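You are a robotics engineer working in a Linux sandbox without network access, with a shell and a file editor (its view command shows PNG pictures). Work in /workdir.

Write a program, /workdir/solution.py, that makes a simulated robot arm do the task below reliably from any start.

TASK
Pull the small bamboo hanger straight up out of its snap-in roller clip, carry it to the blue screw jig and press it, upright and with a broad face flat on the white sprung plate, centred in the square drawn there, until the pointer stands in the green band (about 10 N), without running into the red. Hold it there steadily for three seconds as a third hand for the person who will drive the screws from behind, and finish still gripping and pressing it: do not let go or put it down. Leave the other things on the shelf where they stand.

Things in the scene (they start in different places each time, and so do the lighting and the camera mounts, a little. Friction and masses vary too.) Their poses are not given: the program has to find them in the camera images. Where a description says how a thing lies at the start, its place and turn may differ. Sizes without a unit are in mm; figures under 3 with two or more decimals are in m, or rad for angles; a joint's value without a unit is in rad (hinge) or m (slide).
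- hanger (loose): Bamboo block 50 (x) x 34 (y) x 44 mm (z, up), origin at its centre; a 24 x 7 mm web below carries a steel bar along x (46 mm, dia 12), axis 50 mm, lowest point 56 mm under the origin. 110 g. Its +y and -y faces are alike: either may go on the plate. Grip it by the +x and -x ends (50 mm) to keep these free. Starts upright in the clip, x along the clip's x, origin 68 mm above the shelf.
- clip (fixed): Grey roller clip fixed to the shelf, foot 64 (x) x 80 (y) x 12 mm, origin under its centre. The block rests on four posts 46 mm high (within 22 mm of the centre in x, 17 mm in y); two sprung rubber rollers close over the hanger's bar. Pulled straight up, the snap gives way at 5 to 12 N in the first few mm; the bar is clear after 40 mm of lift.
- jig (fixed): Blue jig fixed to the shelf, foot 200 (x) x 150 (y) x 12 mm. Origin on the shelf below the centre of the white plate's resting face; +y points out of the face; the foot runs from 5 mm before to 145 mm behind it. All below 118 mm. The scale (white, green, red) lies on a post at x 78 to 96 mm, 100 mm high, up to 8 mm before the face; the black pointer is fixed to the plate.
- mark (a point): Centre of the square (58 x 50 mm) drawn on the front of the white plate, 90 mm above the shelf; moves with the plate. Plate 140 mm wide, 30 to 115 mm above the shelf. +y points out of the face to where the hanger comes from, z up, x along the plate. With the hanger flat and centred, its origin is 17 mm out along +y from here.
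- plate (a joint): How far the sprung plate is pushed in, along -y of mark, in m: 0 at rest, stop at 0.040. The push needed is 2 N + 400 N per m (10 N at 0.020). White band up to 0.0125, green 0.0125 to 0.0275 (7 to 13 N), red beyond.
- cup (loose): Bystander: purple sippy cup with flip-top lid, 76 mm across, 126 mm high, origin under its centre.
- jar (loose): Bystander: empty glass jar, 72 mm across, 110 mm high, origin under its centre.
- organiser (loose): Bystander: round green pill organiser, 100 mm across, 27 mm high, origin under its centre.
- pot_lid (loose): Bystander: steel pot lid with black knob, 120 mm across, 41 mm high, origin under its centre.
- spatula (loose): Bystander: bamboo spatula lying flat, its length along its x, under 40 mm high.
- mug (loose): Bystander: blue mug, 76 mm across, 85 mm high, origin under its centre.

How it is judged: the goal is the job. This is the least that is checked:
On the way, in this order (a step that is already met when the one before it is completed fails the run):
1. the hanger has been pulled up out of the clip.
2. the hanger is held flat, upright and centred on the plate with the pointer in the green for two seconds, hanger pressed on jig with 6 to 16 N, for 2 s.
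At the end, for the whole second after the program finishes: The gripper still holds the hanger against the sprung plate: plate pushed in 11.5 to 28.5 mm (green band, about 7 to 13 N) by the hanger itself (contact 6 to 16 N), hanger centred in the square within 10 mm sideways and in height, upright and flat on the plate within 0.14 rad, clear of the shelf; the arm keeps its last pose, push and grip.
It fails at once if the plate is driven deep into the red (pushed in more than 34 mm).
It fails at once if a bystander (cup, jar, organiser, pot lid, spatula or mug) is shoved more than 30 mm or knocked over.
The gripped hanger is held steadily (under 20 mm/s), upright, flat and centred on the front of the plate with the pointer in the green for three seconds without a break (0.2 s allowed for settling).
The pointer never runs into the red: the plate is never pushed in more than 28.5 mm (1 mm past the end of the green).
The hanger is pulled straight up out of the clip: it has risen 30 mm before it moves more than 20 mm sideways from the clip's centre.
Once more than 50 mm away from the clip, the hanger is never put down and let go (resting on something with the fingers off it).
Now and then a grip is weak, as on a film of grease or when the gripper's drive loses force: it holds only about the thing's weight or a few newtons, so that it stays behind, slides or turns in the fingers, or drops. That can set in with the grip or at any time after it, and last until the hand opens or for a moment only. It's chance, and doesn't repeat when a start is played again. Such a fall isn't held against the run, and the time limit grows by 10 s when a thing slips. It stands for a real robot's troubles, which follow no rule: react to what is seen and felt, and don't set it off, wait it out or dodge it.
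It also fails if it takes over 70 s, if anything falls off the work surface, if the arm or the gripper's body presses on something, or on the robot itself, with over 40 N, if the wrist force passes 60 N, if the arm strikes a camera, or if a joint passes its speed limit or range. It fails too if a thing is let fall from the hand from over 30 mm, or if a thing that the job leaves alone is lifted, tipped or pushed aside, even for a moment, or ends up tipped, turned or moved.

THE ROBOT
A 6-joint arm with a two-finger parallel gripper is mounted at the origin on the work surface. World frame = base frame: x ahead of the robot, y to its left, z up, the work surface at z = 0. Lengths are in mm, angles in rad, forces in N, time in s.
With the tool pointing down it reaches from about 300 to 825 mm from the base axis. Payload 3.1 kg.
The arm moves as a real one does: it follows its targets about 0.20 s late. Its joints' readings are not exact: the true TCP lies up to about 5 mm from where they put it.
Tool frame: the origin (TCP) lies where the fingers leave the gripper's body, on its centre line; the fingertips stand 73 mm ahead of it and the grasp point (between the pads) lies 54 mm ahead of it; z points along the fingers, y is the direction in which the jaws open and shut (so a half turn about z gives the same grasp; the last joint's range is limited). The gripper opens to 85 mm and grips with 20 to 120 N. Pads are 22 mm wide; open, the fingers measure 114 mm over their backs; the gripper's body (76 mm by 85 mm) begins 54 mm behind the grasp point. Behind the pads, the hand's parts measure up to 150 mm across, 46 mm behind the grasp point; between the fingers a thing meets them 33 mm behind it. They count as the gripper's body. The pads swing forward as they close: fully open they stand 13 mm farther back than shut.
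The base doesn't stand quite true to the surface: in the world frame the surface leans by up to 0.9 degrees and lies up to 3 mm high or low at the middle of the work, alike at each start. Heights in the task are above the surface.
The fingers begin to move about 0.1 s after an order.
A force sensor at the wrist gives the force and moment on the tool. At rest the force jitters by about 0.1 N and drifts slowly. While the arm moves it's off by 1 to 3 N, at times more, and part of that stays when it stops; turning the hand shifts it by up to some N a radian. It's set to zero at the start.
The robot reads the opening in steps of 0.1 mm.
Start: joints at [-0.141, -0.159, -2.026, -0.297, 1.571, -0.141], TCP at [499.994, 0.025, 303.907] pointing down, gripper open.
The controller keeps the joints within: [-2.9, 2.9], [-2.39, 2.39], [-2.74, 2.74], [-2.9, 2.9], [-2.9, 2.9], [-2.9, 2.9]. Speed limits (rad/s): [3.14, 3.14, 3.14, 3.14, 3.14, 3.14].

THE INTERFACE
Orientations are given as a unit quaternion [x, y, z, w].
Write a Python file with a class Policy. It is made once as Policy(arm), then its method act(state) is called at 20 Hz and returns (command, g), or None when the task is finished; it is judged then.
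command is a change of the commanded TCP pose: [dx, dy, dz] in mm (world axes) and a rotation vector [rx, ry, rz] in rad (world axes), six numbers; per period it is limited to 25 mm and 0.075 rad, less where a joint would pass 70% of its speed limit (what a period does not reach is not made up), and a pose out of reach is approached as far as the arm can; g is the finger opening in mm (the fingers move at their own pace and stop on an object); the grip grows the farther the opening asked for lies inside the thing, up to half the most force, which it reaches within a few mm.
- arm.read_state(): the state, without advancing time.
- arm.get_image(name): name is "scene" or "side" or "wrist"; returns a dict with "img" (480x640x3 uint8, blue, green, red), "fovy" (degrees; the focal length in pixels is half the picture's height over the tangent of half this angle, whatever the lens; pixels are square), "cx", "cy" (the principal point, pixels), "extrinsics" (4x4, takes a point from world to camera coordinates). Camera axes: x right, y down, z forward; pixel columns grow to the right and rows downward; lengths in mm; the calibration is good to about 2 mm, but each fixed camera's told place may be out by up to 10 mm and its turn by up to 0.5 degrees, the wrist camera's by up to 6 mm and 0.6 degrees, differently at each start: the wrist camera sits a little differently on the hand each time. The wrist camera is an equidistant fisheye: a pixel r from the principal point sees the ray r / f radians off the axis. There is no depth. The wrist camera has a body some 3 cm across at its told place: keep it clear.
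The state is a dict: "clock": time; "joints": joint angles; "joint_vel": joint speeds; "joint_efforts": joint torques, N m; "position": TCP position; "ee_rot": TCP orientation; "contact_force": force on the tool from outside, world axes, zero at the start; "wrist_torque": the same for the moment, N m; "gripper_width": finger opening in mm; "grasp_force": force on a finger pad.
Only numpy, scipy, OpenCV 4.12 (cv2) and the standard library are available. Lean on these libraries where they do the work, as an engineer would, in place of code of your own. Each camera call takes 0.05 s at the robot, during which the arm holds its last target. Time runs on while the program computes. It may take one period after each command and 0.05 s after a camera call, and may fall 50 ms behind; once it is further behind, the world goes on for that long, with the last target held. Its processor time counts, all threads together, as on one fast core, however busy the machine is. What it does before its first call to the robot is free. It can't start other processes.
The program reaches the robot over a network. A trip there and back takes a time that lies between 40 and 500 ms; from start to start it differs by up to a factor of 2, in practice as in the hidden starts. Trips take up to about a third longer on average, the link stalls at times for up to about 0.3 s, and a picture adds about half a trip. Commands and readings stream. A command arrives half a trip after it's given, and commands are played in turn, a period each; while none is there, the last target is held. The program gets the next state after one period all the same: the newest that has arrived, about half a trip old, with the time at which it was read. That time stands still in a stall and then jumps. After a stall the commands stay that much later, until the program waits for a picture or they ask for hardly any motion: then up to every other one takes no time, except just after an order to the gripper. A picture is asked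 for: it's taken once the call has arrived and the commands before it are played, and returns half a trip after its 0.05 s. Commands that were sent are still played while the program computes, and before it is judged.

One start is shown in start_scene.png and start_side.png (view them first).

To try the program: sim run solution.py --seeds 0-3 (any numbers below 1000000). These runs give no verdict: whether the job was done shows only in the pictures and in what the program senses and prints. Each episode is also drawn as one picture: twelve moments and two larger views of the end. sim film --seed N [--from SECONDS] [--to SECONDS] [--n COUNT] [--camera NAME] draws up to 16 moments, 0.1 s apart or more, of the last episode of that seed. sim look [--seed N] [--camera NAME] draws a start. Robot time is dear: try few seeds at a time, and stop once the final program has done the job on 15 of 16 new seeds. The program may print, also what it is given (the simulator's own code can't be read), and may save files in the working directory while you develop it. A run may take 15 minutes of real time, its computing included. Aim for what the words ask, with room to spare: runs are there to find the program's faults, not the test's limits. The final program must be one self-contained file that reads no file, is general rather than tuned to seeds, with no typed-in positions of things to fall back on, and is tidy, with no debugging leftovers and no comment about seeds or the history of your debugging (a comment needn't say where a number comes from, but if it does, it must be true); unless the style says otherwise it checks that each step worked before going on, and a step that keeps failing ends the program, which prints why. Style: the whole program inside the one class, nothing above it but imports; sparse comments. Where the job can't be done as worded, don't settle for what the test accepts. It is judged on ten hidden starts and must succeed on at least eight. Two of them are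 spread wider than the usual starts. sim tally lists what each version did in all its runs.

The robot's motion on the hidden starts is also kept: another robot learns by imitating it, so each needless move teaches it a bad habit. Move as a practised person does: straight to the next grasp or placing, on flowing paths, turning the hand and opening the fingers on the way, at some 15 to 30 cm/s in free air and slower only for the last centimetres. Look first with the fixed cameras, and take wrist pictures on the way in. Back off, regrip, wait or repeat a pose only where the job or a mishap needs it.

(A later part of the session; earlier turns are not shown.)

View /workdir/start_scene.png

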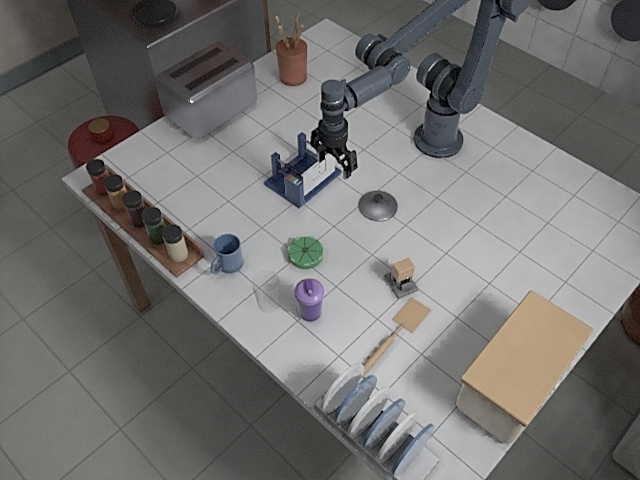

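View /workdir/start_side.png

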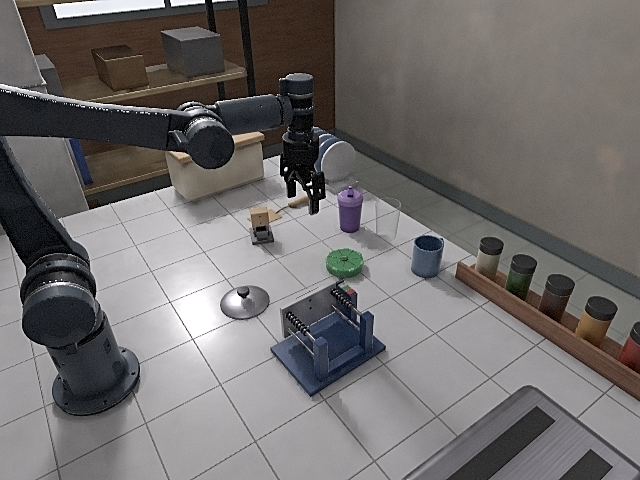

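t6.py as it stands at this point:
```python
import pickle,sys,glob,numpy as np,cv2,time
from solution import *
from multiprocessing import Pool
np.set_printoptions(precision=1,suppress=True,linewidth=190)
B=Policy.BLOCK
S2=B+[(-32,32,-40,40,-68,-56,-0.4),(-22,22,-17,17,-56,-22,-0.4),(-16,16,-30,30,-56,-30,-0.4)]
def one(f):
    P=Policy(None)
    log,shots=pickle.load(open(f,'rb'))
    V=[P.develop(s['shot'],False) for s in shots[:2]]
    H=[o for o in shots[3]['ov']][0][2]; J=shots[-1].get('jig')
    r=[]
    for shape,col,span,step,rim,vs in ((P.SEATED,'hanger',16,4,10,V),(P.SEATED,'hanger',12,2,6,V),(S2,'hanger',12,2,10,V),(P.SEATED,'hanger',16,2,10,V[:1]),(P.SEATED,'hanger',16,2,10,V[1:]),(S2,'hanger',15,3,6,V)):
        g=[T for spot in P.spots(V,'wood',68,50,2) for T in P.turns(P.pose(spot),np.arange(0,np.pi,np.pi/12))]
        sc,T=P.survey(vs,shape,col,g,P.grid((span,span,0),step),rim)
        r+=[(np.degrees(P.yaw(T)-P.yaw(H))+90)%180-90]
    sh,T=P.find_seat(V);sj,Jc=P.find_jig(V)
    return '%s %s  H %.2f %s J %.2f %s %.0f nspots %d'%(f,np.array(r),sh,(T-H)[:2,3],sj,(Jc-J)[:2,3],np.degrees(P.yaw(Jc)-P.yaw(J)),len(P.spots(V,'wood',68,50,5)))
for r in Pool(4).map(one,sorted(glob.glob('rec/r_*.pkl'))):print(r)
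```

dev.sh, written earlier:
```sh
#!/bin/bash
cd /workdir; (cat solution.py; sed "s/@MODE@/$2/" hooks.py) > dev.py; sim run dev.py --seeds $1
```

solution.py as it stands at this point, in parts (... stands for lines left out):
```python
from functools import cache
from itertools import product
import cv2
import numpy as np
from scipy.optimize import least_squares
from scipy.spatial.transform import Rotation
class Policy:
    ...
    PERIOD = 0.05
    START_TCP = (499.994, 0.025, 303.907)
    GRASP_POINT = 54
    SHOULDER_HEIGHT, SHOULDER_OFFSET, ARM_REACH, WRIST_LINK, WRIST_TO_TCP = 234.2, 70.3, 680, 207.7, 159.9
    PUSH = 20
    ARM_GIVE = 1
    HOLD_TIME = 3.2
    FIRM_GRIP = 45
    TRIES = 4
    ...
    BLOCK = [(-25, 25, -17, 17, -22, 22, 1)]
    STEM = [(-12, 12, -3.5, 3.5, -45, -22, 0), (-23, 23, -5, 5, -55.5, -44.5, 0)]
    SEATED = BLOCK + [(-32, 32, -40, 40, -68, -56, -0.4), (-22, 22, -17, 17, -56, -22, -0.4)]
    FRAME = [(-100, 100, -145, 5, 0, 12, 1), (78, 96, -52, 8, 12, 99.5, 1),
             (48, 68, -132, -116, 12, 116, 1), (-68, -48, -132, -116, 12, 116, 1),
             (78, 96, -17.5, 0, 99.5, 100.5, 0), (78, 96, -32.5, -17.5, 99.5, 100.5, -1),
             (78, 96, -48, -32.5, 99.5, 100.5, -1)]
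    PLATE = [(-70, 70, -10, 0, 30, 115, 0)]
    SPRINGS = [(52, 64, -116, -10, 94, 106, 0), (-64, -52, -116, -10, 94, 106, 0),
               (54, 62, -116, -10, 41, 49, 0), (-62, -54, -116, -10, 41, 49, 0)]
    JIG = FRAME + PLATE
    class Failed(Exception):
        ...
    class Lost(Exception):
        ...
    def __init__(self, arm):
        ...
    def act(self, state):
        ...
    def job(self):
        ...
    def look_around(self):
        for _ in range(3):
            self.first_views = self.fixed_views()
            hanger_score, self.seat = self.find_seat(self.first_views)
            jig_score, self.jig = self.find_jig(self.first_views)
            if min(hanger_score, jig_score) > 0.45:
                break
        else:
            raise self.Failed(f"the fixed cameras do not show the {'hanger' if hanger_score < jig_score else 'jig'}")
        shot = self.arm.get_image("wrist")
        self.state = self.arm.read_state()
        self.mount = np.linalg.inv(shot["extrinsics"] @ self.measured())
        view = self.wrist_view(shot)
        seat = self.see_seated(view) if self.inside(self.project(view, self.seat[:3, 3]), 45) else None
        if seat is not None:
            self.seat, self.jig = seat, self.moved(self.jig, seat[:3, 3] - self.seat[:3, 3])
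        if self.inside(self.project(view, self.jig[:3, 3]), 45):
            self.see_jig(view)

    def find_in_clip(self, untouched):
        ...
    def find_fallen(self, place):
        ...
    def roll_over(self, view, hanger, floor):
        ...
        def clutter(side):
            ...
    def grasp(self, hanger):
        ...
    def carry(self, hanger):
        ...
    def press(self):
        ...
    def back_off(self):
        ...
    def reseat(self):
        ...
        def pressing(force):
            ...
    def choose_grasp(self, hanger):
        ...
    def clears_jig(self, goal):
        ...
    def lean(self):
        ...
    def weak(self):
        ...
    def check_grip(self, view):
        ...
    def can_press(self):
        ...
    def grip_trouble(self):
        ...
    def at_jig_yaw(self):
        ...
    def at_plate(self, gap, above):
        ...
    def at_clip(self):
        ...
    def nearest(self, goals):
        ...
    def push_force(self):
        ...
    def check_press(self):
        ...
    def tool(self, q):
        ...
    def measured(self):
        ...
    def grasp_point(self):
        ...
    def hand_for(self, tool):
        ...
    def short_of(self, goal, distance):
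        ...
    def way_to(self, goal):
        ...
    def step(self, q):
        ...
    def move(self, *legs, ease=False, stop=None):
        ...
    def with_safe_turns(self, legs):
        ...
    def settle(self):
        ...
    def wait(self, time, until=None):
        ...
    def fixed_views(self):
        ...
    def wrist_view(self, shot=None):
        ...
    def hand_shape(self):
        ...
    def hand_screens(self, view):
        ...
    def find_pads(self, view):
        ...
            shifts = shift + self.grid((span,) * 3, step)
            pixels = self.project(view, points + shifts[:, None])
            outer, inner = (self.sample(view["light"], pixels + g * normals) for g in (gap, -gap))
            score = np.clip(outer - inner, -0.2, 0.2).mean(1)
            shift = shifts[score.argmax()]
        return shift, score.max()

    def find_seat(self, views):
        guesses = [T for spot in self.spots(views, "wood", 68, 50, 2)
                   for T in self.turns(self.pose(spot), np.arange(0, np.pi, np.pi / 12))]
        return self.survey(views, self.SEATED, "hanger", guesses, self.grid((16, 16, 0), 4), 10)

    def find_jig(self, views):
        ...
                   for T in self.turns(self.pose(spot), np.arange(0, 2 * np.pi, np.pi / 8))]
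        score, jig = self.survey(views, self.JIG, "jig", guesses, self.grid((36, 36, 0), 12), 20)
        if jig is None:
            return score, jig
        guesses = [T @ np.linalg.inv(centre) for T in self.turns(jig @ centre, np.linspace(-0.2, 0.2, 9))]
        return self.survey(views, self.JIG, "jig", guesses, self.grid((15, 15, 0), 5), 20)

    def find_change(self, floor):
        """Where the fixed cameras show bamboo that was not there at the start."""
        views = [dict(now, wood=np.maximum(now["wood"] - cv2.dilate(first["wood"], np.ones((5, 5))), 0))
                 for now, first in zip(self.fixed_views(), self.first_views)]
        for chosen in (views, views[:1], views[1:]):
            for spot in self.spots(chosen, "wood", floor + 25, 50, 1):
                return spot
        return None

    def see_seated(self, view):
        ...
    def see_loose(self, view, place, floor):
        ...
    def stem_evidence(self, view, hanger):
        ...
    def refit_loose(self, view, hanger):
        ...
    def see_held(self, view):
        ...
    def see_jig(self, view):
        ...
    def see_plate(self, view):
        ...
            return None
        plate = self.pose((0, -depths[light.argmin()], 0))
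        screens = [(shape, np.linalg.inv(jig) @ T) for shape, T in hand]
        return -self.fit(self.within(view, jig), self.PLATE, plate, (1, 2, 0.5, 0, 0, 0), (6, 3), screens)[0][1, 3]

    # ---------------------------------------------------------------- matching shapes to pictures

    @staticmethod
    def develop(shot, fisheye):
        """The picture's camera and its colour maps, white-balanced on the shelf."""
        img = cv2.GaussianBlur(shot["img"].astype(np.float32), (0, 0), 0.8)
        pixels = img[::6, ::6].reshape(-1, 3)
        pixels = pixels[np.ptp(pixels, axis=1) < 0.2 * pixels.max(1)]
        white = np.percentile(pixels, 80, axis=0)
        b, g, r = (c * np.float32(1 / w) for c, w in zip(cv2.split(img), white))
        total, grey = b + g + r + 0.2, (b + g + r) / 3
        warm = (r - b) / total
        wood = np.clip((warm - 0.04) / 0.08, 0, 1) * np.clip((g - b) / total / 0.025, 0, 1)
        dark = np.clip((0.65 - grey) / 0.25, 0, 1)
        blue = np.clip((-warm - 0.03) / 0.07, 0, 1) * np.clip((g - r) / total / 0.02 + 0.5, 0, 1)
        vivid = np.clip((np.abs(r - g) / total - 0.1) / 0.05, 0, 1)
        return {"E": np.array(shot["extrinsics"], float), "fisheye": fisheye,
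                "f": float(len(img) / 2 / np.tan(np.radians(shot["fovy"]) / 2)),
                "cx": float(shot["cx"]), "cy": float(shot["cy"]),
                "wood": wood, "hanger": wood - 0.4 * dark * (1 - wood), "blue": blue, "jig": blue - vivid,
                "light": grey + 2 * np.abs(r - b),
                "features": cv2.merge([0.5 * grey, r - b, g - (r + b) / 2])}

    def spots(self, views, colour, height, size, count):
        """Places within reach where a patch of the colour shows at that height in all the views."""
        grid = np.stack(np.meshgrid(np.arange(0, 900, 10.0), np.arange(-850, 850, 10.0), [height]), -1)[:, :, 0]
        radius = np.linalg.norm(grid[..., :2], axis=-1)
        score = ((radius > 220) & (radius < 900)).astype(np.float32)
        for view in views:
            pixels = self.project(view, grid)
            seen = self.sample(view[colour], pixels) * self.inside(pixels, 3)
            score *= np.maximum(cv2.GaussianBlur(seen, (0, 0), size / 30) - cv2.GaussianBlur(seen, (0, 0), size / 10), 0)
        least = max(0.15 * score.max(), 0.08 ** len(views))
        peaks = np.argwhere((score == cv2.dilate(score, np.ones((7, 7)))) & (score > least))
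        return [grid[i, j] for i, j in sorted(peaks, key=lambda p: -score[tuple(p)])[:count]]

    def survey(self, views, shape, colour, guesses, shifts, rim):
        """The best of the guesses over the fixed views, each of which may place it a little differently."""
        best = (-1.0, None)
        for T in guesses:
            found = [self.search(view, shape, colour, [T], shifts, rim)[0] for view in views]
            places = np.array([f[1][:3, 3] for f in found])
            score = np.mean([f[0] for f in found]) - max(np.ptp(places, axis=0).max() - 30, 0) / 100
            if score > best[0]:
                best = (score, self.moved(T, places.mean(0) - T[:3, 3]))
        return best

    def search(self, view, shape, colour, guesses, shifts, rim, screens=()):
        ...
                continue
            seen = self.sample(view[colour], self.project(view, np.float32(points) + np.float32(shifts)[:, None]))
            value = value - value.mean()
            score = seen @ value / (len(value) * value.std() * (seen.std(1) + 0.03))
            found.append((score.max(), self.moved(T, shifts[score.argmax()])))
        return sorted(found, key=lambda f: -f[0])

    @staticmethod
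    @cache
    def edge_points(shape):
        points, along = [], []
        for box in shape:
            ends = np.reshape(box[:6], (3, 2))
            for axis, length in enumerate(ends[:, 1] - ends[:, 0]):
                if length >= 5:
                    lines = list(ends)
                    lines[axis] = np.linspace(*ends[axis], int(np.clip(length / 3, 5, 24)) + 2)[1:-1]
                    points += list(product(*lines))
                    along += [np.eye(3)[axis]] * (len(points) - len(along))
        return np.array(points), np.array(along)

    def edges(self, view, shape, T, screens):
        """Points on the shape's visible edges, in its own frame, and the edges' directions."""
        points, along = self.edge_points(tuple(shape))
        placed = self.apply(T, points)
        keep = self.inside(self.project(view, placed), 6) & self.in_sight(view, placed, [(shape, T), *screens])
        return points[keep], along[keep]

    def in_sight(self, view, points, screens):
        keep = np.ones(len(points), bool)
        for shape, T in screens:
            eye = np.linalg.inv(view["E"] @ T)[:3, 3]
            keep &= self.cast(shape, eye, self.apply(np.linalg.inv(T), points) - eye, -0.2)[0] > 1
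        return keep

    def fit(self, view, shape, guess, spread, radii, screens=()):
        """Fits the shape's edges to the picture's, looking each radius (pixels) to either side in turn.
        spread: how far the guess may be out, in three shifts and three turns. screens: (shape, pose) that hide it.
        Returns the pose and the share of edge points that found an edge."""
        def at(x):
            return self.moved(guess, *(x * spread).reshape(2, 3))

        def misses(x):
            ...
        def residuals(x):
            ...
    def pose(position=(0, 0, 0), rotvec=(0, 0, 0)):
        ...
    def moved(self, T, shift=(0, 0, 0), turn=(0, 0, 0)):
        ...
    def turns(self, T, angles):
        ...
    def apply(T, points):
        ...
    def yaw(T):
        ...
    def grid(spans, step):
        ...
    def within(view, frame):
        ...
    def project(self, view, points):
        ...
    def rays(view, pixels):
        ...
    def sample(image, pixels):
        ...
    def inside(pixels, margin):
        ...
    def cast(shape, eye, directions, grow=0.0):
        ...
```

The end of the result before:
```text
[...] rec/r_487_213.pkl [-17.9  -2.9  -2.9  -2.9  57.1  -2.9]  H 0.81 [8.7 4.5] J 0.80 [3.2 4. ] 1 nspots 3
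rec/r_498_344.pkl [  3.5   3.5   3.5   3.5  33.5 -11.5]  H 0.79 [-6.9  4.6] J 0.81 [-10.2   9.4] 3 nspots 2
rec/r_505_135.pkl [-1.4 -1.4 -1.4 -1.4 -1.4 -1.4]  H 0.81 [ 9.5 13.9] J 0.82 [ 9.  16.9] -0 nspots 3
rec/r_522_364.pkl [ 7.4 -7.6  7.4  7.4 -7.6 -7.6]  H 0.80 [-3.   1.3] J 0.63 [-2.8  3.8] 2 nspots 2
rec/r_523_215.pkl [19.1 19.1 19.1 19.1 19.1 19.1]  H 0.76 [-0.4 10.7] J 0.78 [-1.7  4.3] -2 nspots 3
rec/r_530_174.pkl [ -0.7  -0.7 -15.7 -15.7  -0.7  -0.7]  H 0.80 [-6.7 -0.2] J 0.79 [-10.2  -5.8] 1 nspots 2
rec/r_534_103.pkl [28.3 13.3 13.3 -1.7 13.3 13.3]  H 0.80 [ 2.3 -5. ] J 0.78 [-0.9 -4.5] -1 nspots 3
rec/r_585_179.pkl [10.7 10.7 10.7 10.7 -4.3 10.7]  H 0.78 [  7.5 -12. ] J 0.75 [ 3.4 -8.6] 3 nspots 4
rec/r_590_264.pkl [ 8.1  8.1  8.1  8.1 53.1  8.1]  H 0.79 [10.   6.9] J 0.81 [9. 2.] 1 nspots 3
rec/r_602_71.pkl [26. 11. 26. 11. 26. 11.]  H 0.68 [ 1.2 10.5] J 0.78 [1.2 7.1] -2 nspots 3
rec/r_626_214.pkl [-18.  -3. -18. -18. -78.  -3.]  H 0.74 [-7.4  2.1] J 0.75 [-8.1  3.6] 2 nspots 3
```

```bash
cd /workdir; cat > t6.py <<'E'
import pickle,sys,glob,numpy as np,cv2,time
from solution import *
from multiprocessing import Pool
np.set_printoptions(precision=2,suppress=True,linewidth=190)
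def one(f):
    P=Policy(None)
    log,shots=pickle.load(open(f,'rb'))
    V=[P.develop(s['shot'],False) for s in shots[:2]]
    H=[o for o in shots[3]['ov']][0][2]; J=shots[-1].get('jig');o=f[6:-4]
    for vs in (V,V[:1],V[1:]):
        t=[];fa=[0]
        for i,spot in enumerate(P.spots(vs,'wood',68,50,8)):
            sc,T=P.survey(vs,P.SEATED,'hanger',P.turns(P.pose(spot),np.arange(0,np.pi,np.pi/12)),P.grid((14,14,0),2),6)
            if T is None: continue
            if np.linalg.norm((T-H)[:2,3])<30: t.append('#%d %.2f'%(i,sc))
            else: fa.append(sc)
        o+=' | %s f %.2f'%(t[:1],max(fa))
    o+='  JIG'
    for vs in (V,V[:1],V[1:]):
        sc,T=P.find_jig(vs);o+=' %.2f/%.0f'%(sc,np.linalg.norm((T-J)[:2,3]) if T is not None else -1)
    return o
for r in Pool(4).map(one,sorted(glob.glob('rec/r_*.pkl'))):print(r)
E
OMP_NUM_THREADS=1 python3 t6.py
```

```text
378_240 | ['#0 0.77'] f 0.47 | ['#3 0.78'] f 0.77 | ['#0 0.78'] f 0.81  JIG 0.82/6 0.81/19 0.83/4
436_298 | ['#0 0.78'] f 0.49 | ['#3 0.78'] f 0.79 | ['#1 0.80'] f 0.80  JIG 0.87/11 0.88/10 0.86/13
438_298 | ['#0 0.62'] f 0.53 | ['#2 0.80'] f 0.80 | [] f 0.71  JIG 0.82/3 0.82/15 0.82/13
441_281 | ['#0 0.80'] f 0.52 | ['#2 0.80'] f 0.79 | ['#0 0.81'] f 0.80  JIG 0.81/5 0.85/4 0.78/5
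455_153 | ['#0 0.75'] f 0.28 | ['#3 0.76'] f 0.77 | ['#3 0.72'] f 0.73  JIG 0.78/17 0.73/18 0.83/12
464_207 | ['#0 0.79'] f 0.46 | ['#2 0.81'] f 0.79 | ['#1 0.79'] f 0.70  JIG 0.80/2 0.48/71 0.86/6
466_106 | ['#0 0.75'] f 0.65 | ['#2 0.77'] f 0.80 | ['#3 0.72'] f 0.70  JIG 0.81/4 0.85/10 0.78/6
481_246 | ['#0 0.79'] f 0.40 | ['#3 0.77'] f 0.79 | ['#0 0.82'] f 0.73  JIG 0.81/5 0.82/4 0.82/3
486_264 | ['#0 0.79'] f 0.45 | ['#3 0.78'] f 0.79 | ['#0 0.81'] f 0.71  JIG 0.81/4 0.82/7 0.81/8
487_213 | ['#0 0.82'] f 0.27 | ['#3 0.81'] f 0.79 | ['#0 0.84'] f 0.72  JIG 0.80/5 0.80/21 0.82/11
498_344 | ['#0 0.80'] f 0.32 | ['#3 0.79'] f 0.78 | ['#0 0.82'] f 0.67  JIG 0.81/14 0.75/11 0.84/13
505_135 | ['#0 0.81'] f 0.51 | ['#3 0.78'] f 0.79 | ['#0 0.84'] f 0.76  JIG 0.82/19 0.41/466 0.84/16
522_364 | ['#0 0.80'] f 0.45 | ['#3 0.82'] f 0.79 | ['#0 0.83'] f 0.73  JIG 0.63/5 0.74/10 0.56/17
523_215 | ['#0 0.75'] f 0.54 | ['#5 0.72'] f 0.78 | ['#0 0.80'] f 0.69  JIG 0.78/5 0.70/9 0.85/4
530_174 | ['#0 0.81'] f 0.44 | ['#3 0.80'] f 0.78 | ['#0 0.83'] f 0.77  JIG 0.79/12 0.78/11 0.83/3
534_103 | ['#0 0.81'] f 0.43 | ['#3 0.80'] f 0.79 | ['#0 0.84'] f 0.73  JIG 0.78/5 0.77/4 0.79/5
585_179 | ['#0 0.80'] f 0.55 | ['#4 0.76'] f 0.78 | ['#4 0.83'] f 0.73  JIG 0.75/9 0.69/12 0.81/17
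590_264 | ['#0 0.80'] f 0.70 | ['#5 0.78'] f 0.77 | ['#1 0.85'] f 0.74  JIG 0.81/9 0.79/16 0.84/10
602_71 | ['#1 0.70'] f 0.44 | ['#3 0.79'] f 0.79 | ['#7 0.61'] f 0.71  JIG 0.78/7 0.43/366 0.81/15
626_214 | ['#0 0.78'] f 0.47 | ['#3 0.78'] f 0.79 | ['#3 0.81'] f 0.73  JIG 0.75/9 0.70/14 0.79/12
```

```bash
cd /workdir; cat > t6.py <<'E'
import pickle,sys,glob,numpy as np,cv2,time
from solution import *
from multiprocessing import Pool
np.set_printoptions(precision=2,suppress=True,linewidth=190)
CL=[(-25,25,-17,17,-22,22,0),(-32,32,-40,40,-68,-56,1),(-22,22,-17,17,-56,-22,1)]
def one(f):
    P=Policy(None)
    log,shots=pickle.load(open(f,'rb'))
    V=[P.develop(s['shot'],False) for s in shots[:2]]
    for v in V: v['dark']=(v['wood']-v['hanger'])/.4
    H=[o for o in shots[3]['ov']][0][2]; o=f[6:-4]
    for vs in (V,V[:1],V[1:]):
        t=[];fa=[(0,0,0,0)]
        for i,spot in enumerate(P.spots(vs,'wood',68,50,8)):
            sc,T=P.survey(vs,P.SEATED,'hanger',P.turns(P.pose(spot),np.arange(0,np.pi,np.pi/12)),P.grid((14,14,0),2),6)
            if T is None: continue
            d=np.mean([P.search(v,CL,'dark',[T],P.grid((6*len(vs)-4,)*2+(0,),2),25)[0][0] for v in vs])
            if np.linalg.norm((T-H)[:2,3])<30: t.append('%.2f %.2f'%(sc,d))
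            else: fa.append((sc+d,d,*T[:2,3]))
        m=max(fa);o+=' | %s f %.2f %.2f (%.0f,%.0f)'%(t[:1],m[0]-m[1],*m[1:])
    return o
for r in Pool(4).map(one,sorted(glob.glob('rec/r_*.pkl'))):print(r)
E
OMP_NUM_THREADS=1 python3 t6.py
```

```text
378_240 | ['0.77 0.68'] f 0.37 0.12 (836,-296) | ['0.78 0.55'] f 0.76 0.03 (634,402) | ['0.78 0.76'] f 0.79 -0.13 (362,676)
436_298 | ['0.78 0.68'] f 0.48 0.23 (224,770) | ['0.78 0.63'] f 0.76 0.43 (258,804) | ['0.80 0.75'] f 0.80 0.06 (802,-304)
438_298 | ['0.62 0.38'] f 0.53 0.10 (826,-320) | ['0.80 0.62'] f 0.77 0.33 (248,804) | [] f 0.69 0.56 (904,-28)
441_281 | ['0.80 0.73'] f 0.52 0.03 (374,700) | ['0.80 0.65'] f 0.64 0.26 (870,-176) | ['0.81 0.72'] f 0.63 0.18 (264,720)
455_153 | ['0.75 0.56'] f 0.28 0.09 (394,737) | ['0.76 0.47'] f 0.77 0.00 (622,396) | ['0.72 0.61'] f 0.41 0.38 (356,764)
464_207 | ['0.79 0.69'] f 0.46 0.08 (373,711) | ['0.81 0.65'] f 0.79 0.07 (150,-524) | ['0.79 0.76'] f 0.59 0.43 (214,776)
466_106 | ['0.75 0.53'] f 0.65 -0.02 (241,791) | ['0.77 0.36'] f 0.78 0.00 (600,356) | ['0.72 0.66'] f 0.63 -0.08 (224,780)
481_246 | ['0.79 0.66'] f 0.40 -0.06 (520,731) | ['0.77 0.60'] f 0.79 0.00 (606,396) | ['0.82 0.69'] f 0.73 -0.14 (804,-388)
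486_264 | ['0.79 0.69'] f 0.35 0.09 (370,694) | ['0.78 0.63'] f 0.78 0.02 (614,408) | ['0.81 0.75'] f 0.58 0.17 (364,684)
487_213 | ['0.82 0.74'] f 0.21 0.08 (394,723) | ['0.81 0.75'] f 0.79 0.00 (614,376) | ['0.84 0.68'] f 0.72 -0.08 (784,-262)
498_344 | ['0.80 0.71'] f 0.32 0.07 (374,731) | ['0.79 0.68'] f 0.77 0.22 (612,474) | ['0.82 0.66'] f 0.67 0.21 (792,-246)
505_135 | ['0.81 0.72'] f 0.51 -0.04 (380,710) | ['0.78 0.53'] f 0.79 0.00 (628,406) | ['0.84 0.77'] f 0.76 -0.02 (382,696)
522_364 | ['0.80 0.63'] f 0.45 0.15 (373,719) | ['0.82 0.55'] f 0.77 -0.01 (174,-514) | ['0.83 0.66'] f 0.63 0.20 (354,714)
523_215 | ['0.75 0.61'] f 0.54 0.12 (816,-314) | ['0.72 0.61'] f 0.78 0.15 (126,-504) | ['0.80 0.65'] f 0.67 -0.05 (388,774)
530_174 | ['0.81 0.70'] f 0.44 0.00 (365,683) | ['0.80 0.52'] f 0.73 0.29 (252,814) | ['0.83 0.76'] f 0.75 -0.09 (356,668)
534_103 | ['0.81 0.72'] f 0.43 -0.04 (502,733) | ['0.80 0.59'] f 0.69 0.14 (650,598) | ['0.84 0.73'] f 0.73 -0.10 (798,-274)
585_179 | ['0.80 0.67'] f 0.43 0.14 (388,713) | ['0.76 0.68'] f 0.76 0.41 (294,794) | ['0.83 0.67'] f 0.73 0.48 (900,-40)
590_264 | ['0.80 0.72'] f 0.70 0.44 (254,780) | ['0.78 0.69'] f 0.75 0.30 (272,804) | ['0.85 0.68'] f 0.69 0.27 (386,734)
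602_71 | ['0.70 0.39'] f 0.42 0.13 (828,-301) | ['0.79 0.51'] f 0.77 0.02 (164,-494) | ['0.61 0.19'] f 0.57 0.14 (368,714)
626_214 | ['0.78 0.55'] f 0.42 0.11 (367,714) | ['0.78 0.46'] f 0.76 0.37 (260,814) | ['0.81 0.57'] f 0.61 0.22 (236,714)
```

```bash
cd /workdir; python3 - <<'E'
s=open('solution.py').read()
def rep(a,b,n=1):
    global s
    assert s.count(a)>=1,a
    s=s.replace(a,b)
def between(a,b,new):
    global s
    i=s.index(a);j=s.index(b,i);s=s[:i]+new+s[j:]
between('    def find_seat','    def find_change','''    @staticmethod
    def find_in_either(find, views):
        """Looks in both fixed views together and, as the arm may hide the thing from one, then in each alone."""
        best = (-1.0, None)
        for chosen in (views, views[:1], views[1:]):
            for found in find(chosen):
                best = max(best, found, key=lambda f: f[0])
                if best[0] > 0.63:
                    return best
        return best

    def seat_candidates(self, views):
        clip = [box[:6] + (box[6] < 0,) for box in self.SEATED]
        for spot in self.spots(views, "wood", 68, 50, 6):
            guesses = self.turns(self.pose(spot), np.arange(0, np.pi, np.pi / 12))
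            score, seat = self.survey(views, self.SEATED, "hanger", guesses, self.grid((14, 14, 0), 2), 6)
            dark = np.mean([self.search(view, clip, "dark", [seat], self.grid((8, 8, 0), 2), 25)[0][0] for view in views])
            yield (score + dark) / 2, seat

    def jig_candidates(self, views):
        centre = self.pose((0, -70, 20))
        for spot in self.spots(views, "blue", 20, 170, 3):
            T = self.pose(spot)
            for angles, span, step in ((np.arange(0, 2 * np.pi, np.pi / 8), 36, 12), (np.linspace(-0.2, 0.2, 9), 15, 5)):
                guesses = [turned @ np.linalg.inv(centre) for turned in self.turns(T, angles)]
                score, jig = self.survey(views, self.JIG, "jig", guesses, self.grid((span, span, 0), step), 20)
                T = jig @ centre
            yield score, jig

''')
rep('self.find_seat(self.first_views)','self.find_in_either(self.seat_candidates, self.first_views)')
rep('self.find_jig(self.first_views)','self.find_in_either(self.jig_candidates, self.first_views)')
rep('''        best = (-1.0, None)
        for T in guesses:
            found = [self''','''        best = (-1.0, guesses[0])
        for T in guesses:
            found = [self''')
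rep('''"jig": blue - vivid,
                "light"''','''"jig": blue - vivid,
                "dark": dark, "light"''')
rep('wood - 0.4 * dark * (1 - wood)','wood - 0.4 * dark')
rep('dark = np.clip((0.65 - grey) / 0.25, 0, 1)','dark = np.clip((0.65 - grey) / 0.25, 0, 1) * (1 - wood)')
rep('(radius > 220) & (radius < 900)','(radius > 240) & (radius < 805)')
open('solution.py','w').write(s)
E
cat > t6.py <<'E'
import pickle,sys,glob,numpy as np,cv2,time
from solution import *
from multiprocessing import Pool
np.set_printoptions(precision=0,suppress=True,linewidth=190)
def one(f):
    P=Policy(None)
    log,shots=pickle.load(open(f,'rb'))
    H=[o for o in shots[3]['ov']][0][2];J=shots[-1]['jig']; o=f[6:-4]
    for hide in (None,0,1):
        sh=[dict(s['shot'],img=s['shot']['img'].copy()) for s in shots[:2]]
        if hide is not None:
            v=P.develop(sh[hide],False);u=P.project(v,H[:3,3]).astype(int);cv2.rectangle(sh[hide]['img'],tuple(u-(22,40)),tuple(u+(22,14)),(25,25,25),-1)
        V=[P.develop(s,False) for s in sh];t=time.process_time()
        sc,T=P.find_in_either(P.seat_candidates,V);o+=' | %.2f %s %.0f %.1fs'%(sc,(T-H)[:2,3],(np.degrees(P.yaw(T)-P.yaw(H))+90)%180-90,time.process_time()-t)
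        if hide is None:
            t=time.process_time();sc,T=P.find_in_either(P.jig_candidates,V);o+=' J %.2f %s %.1fs'%(sc,(T-J)[:2,3],time.process_time()-t)
    return o
for r in Pool(4).map(one,sorted(glob.glob('rec/r_*.pkl'))):print(r)
E
OMP_NUM_THREADS=1 python3 t6.py; ./dev.sh 21-23 | grep -v 'drawn\| tag '
```

```text
378_240 | 0.73 [5. 5.] 0 0.2s J 0.82 [-0.  6.] 0.2s | 0.77 [-2. -3.] 0 0.8s | 0.67 [14. 13.] 15 0.5s
436_298 | 0.73 [-4. -6.] 14 0.2s J 0.87 [-4. 11.] 0.2s | 0.78 [-14. -26.] -1 1.3s | 0.71 [6. 8.] 14 0.8s
438_298 | 0.72 [-0. -5.] 17 0.8s J 0.82 [ 3. -1.] 0.2s | 0.46 [-190.  487.] -28 1.3s | 0.72 [-0. -5.] 17 0.6s
441_281 | 0.76 [-1.  2.] 1 0.2s J 0.81 [-4.  3.] 0.2s | 0.77 [-6. -7.] -14 0.7s | 0.74 [6. 9.] 1 0.4s
455_153 | 0.65 [ 7. 14.] -6 0.2s J 0.78 [ 3. 17.] 0.2s | 0.67 [ 3. 17.] -6 1.0s | 0.62 [11. 15.] -6 1.2s
464_207 | 0.74 [ 3. -1.] -15 0.2s J 0.80 [-1. -1.] 0.2s | 0.77 [2. 9.] -15 1.2s | 0.74 [ 4. -5.] -0 0.6s
466_106 | 0.64 [4. 9.] -7 0.2s J 0.81 [-4.  2.] 0.2s | 0.69 [9. 9.] -22 1.1s | 0.59 [-1.  5.] -37 1.2s
481_246 | 0.72 [ 8. -6.] 9 0.2s J 0.81 [ 4. -1.] 0.1s | 0.76 [  5. -11.] 24 0.8s | 0.69 [11.  1.] -6 0.5s
486_264 | 0.74 [ 0. -9.] 0 0.2s J 0.81 [ 2. -4.] 0.2s | 0.79 [ -4. -21.] -30 0.8s | 0.71 [4. 1.] 0 0.3s
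487_213 | 0.78 [10.  5.] -3 0.2s J 0.80 [3. 4.] 0.1s | 0.76 [ 1. -4.] 57 0.9s | 0.78 [17. 12.] 12 0.6s
498_344 | 0.76 [-5.  7.] 4 0.1s J 0.81 [-10.   9.] 0.2s | 0.75 [-3. -1.] 49 0.8s | 0.74 [-9.  9.] 4 0.3s
505_135 | 0.77 [10. 12.] -1 0.2s J 0.82 [ 9. 17.] 0.1s | 0.81 [8. 2.] -1 0.9s | 0.69 [12. 24.] -16 0.5s
522_364 | 0.72 [-4.  2.] 7 0.2s J 0.63 [-3.  4.] 0.2s | 0.75 [-11.   3.] -83 0.8s | 0.69 [15.  3.] 7 0.6s
523_215 | 0.68 [-1. 10.] 19 0.1s J 0.78 [-2.  4.] 0.1s | 0.72 [ 8. 15.] 19 0.8s | 0.66 [-10.   9.] 4 0.5s
530_174 | 0.75 [-6. -1.] -1 0.2s J 0.79 [-10.  -6.] 0.1s | 0.79 [-7. -2.] -1 0.8s | 0.70 [-5. -0.] -16 0.5s
534_103 | 0.77 [ 2. -6.] 13 0.2s J 0.78 [-1. -5.] 0.1s | 0.79 [  0. -11.] 28 0.9s | 0.72 [ 4. -1.] 13 0.5s
585_179 | 0.73 [  8. -12.] 11 0.2s J 0.75 [ 3. -9.] 0.2s | 0.75 [  1. -16.] 11 1.0s | 0.72 [15. -8.] 11 0.7s
590_264 | 0.76 [10.  6.] 8 0.2s J 0.81 [9. 2.] 0.2s | 0.77 [8. 9.] -82 1.1s | 0.73 [10. -1.] 8 0.6s
602_71 | 0.66 [ 3. 13.] 11 0.5s J 0.78 [1. 7.] 0.1s | 0.43 [-7.  7.] 26 1.2s | 0.66 [ 3. 13.] 11 0.4s
626_214 | 0.67 [-7.  1.] -3 0.1s J 0.75 [-8.  4.] 0.2s | 0.70 [-13.  -8.] -3 0.8s | 0.65 [ 1. 10.] -18 0.4s
seed 21: ran (19.62 s, 0.91 s of it while the program computed)
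  peaks (forces smoothed over 0.04 s; joint_speed as a share of its limit): {'wrist_N': 9.79, 'joint_speed': 0.6}
  printed:
    0.9 jig True 0.88 [ 652.6 -257.4   -5.2] [ 8.2 -0.2  0. ]
    3.1 seated 0.66 False pads [-0.3 -0.  -3.8] 0.20
    4.2 loose [439.4 307.3  52.5] [151.4   0.9   1.8]
    6.4 settle [0.3 0.2 0.8] [-118.6    0. ]
    6.8 refit 0.90 [439.7 307.8  51.3] [150.4   1.6   2. ]
    12.0 held True 0.95 [ 3.  -0.  59.3] was [ 3.5  0.  61.2] lean -2.1
    12.0 jig True 0.86 [ 652.5 -255.7   -7.3] [ 7.7 -0.1 -0.3]
    14.7 pointer 19.754965103188432 0.78 [ 652.9 -255.1   -6.3] [ 7.7  0.1 -0.5]
    14.7 check (None, array([ 1.7,  0.2, -1.3])) 0.86 held [ 3.1 -0.  59.3] F 9.7 grip 64
    18.2 pointer 19.906489058442606 0.72 [ 652.6 -255.2   -6.2] [ 7.7  0.3 -0.5]
    18.2 check (None, array([ 1.7,  0.1, -0.6])) 0.69 held [ 4.  -0.  58.5] F 9.6 grip 64
    18.2 end
seed 22: ran (15.64 s, 0.33 s of it while the program computed)
  peaks (forces smoothed over 0.04 s; joint_speed as a share of its limit): {'wrist_N': 9.43, 'joint_speed': 0.57}
  printed:
    1.1 seated 1.00 [523.1 215.8  54.3] [-169.9    0.     0. ] pads [-4.1  0.8 -0.3] 0.20
    1.1 jig True 0.79 [ 493.9 -177.7   -9. ] [-20.7  -0.4   0. ]
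    3.2 seated 0.71 [522.4 211.5  54.9] [-168.9    0.     0. ] pads [-4.1  0.8 -0.3] 0.20
    7.8 held True 0.84 [ 1.6  0.1 60.6] was [ 3.5 -0.  61. ] lean -3.3
    7.8 jig True 0.85 [ 493.4 -176.    -8.9] [-21.   -0.3   0.2]
    10.5 pointer 18.939008351792737 0.75 [ 492.2 -175.6   -7.1] [-20.6  -0.2   0. ]
    10.5 check (None, array([ 1.2,  1.1, -1.5])) 0.94 held [ 2.5  0.1 59.7] F 9.6 grip 65
    14.2 pointer 18.968459621899754 0.73 [ 492.  -175.6   -7. ] [-20.7  -0.1  -0.1]
    14.2 check (None, array([ 1.2,  1. , -0.9])) 0.94 held [ 3.   0.1 59. ] F 9.5 grip 65
    14.2 end
seed 23: ran (15.52 s, 0.31 s of it while the program computed)
  peaks (forces smoothed over 0.04 s; joint_speed as a share of its limit): {'wrist_N': 9.0, 'joint_speed': 0.54}
  printed:
    1.1 seated 0.91 [626.5 214.9  56.5] [154.7   0.    0. ] pads [-3.7  0.4 -6.1] 0.19
    1.1 jig True 0.86 [ 597.7 -117.5   -6.8] [-7.5 -0.1 -0.4]
    3.5 seated 0.86 [623.4 213.8  56.9] [152.9   0.    0. ] pads [-3.7  0.4 -6.8] 0.20
    7.8 held True 0.89 [ 3.5  0.2 61.3] was [ 3.5 -0.  61. ] lean -1.5
    7.8 jig True 0.89 [ 597.6 -115.5   -8.1] [-7.8  0.1  0.1]
    10.5 pointer 17.403184714440766 0.62 [ 597.2 -115.7   -5.9] [-7.4  0.2  0. ]
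    10.5 check (None, array([-0.3,  2.6, -2.5])) 1.00 held [ 3.5  0.2 61. ] F 9.5 grip 65
    14.1 pointer 17.43653585479841 0.61 [ 597.1 -115.7   -5.8] [-7.4  0.3  0. ]
    14.1 check (None, array([-0.3,  2.6, -2.3])) 1.00 held [ 3.7  0.2 60.7] F 9.4 grip 65
    14.1 end
3 run
```

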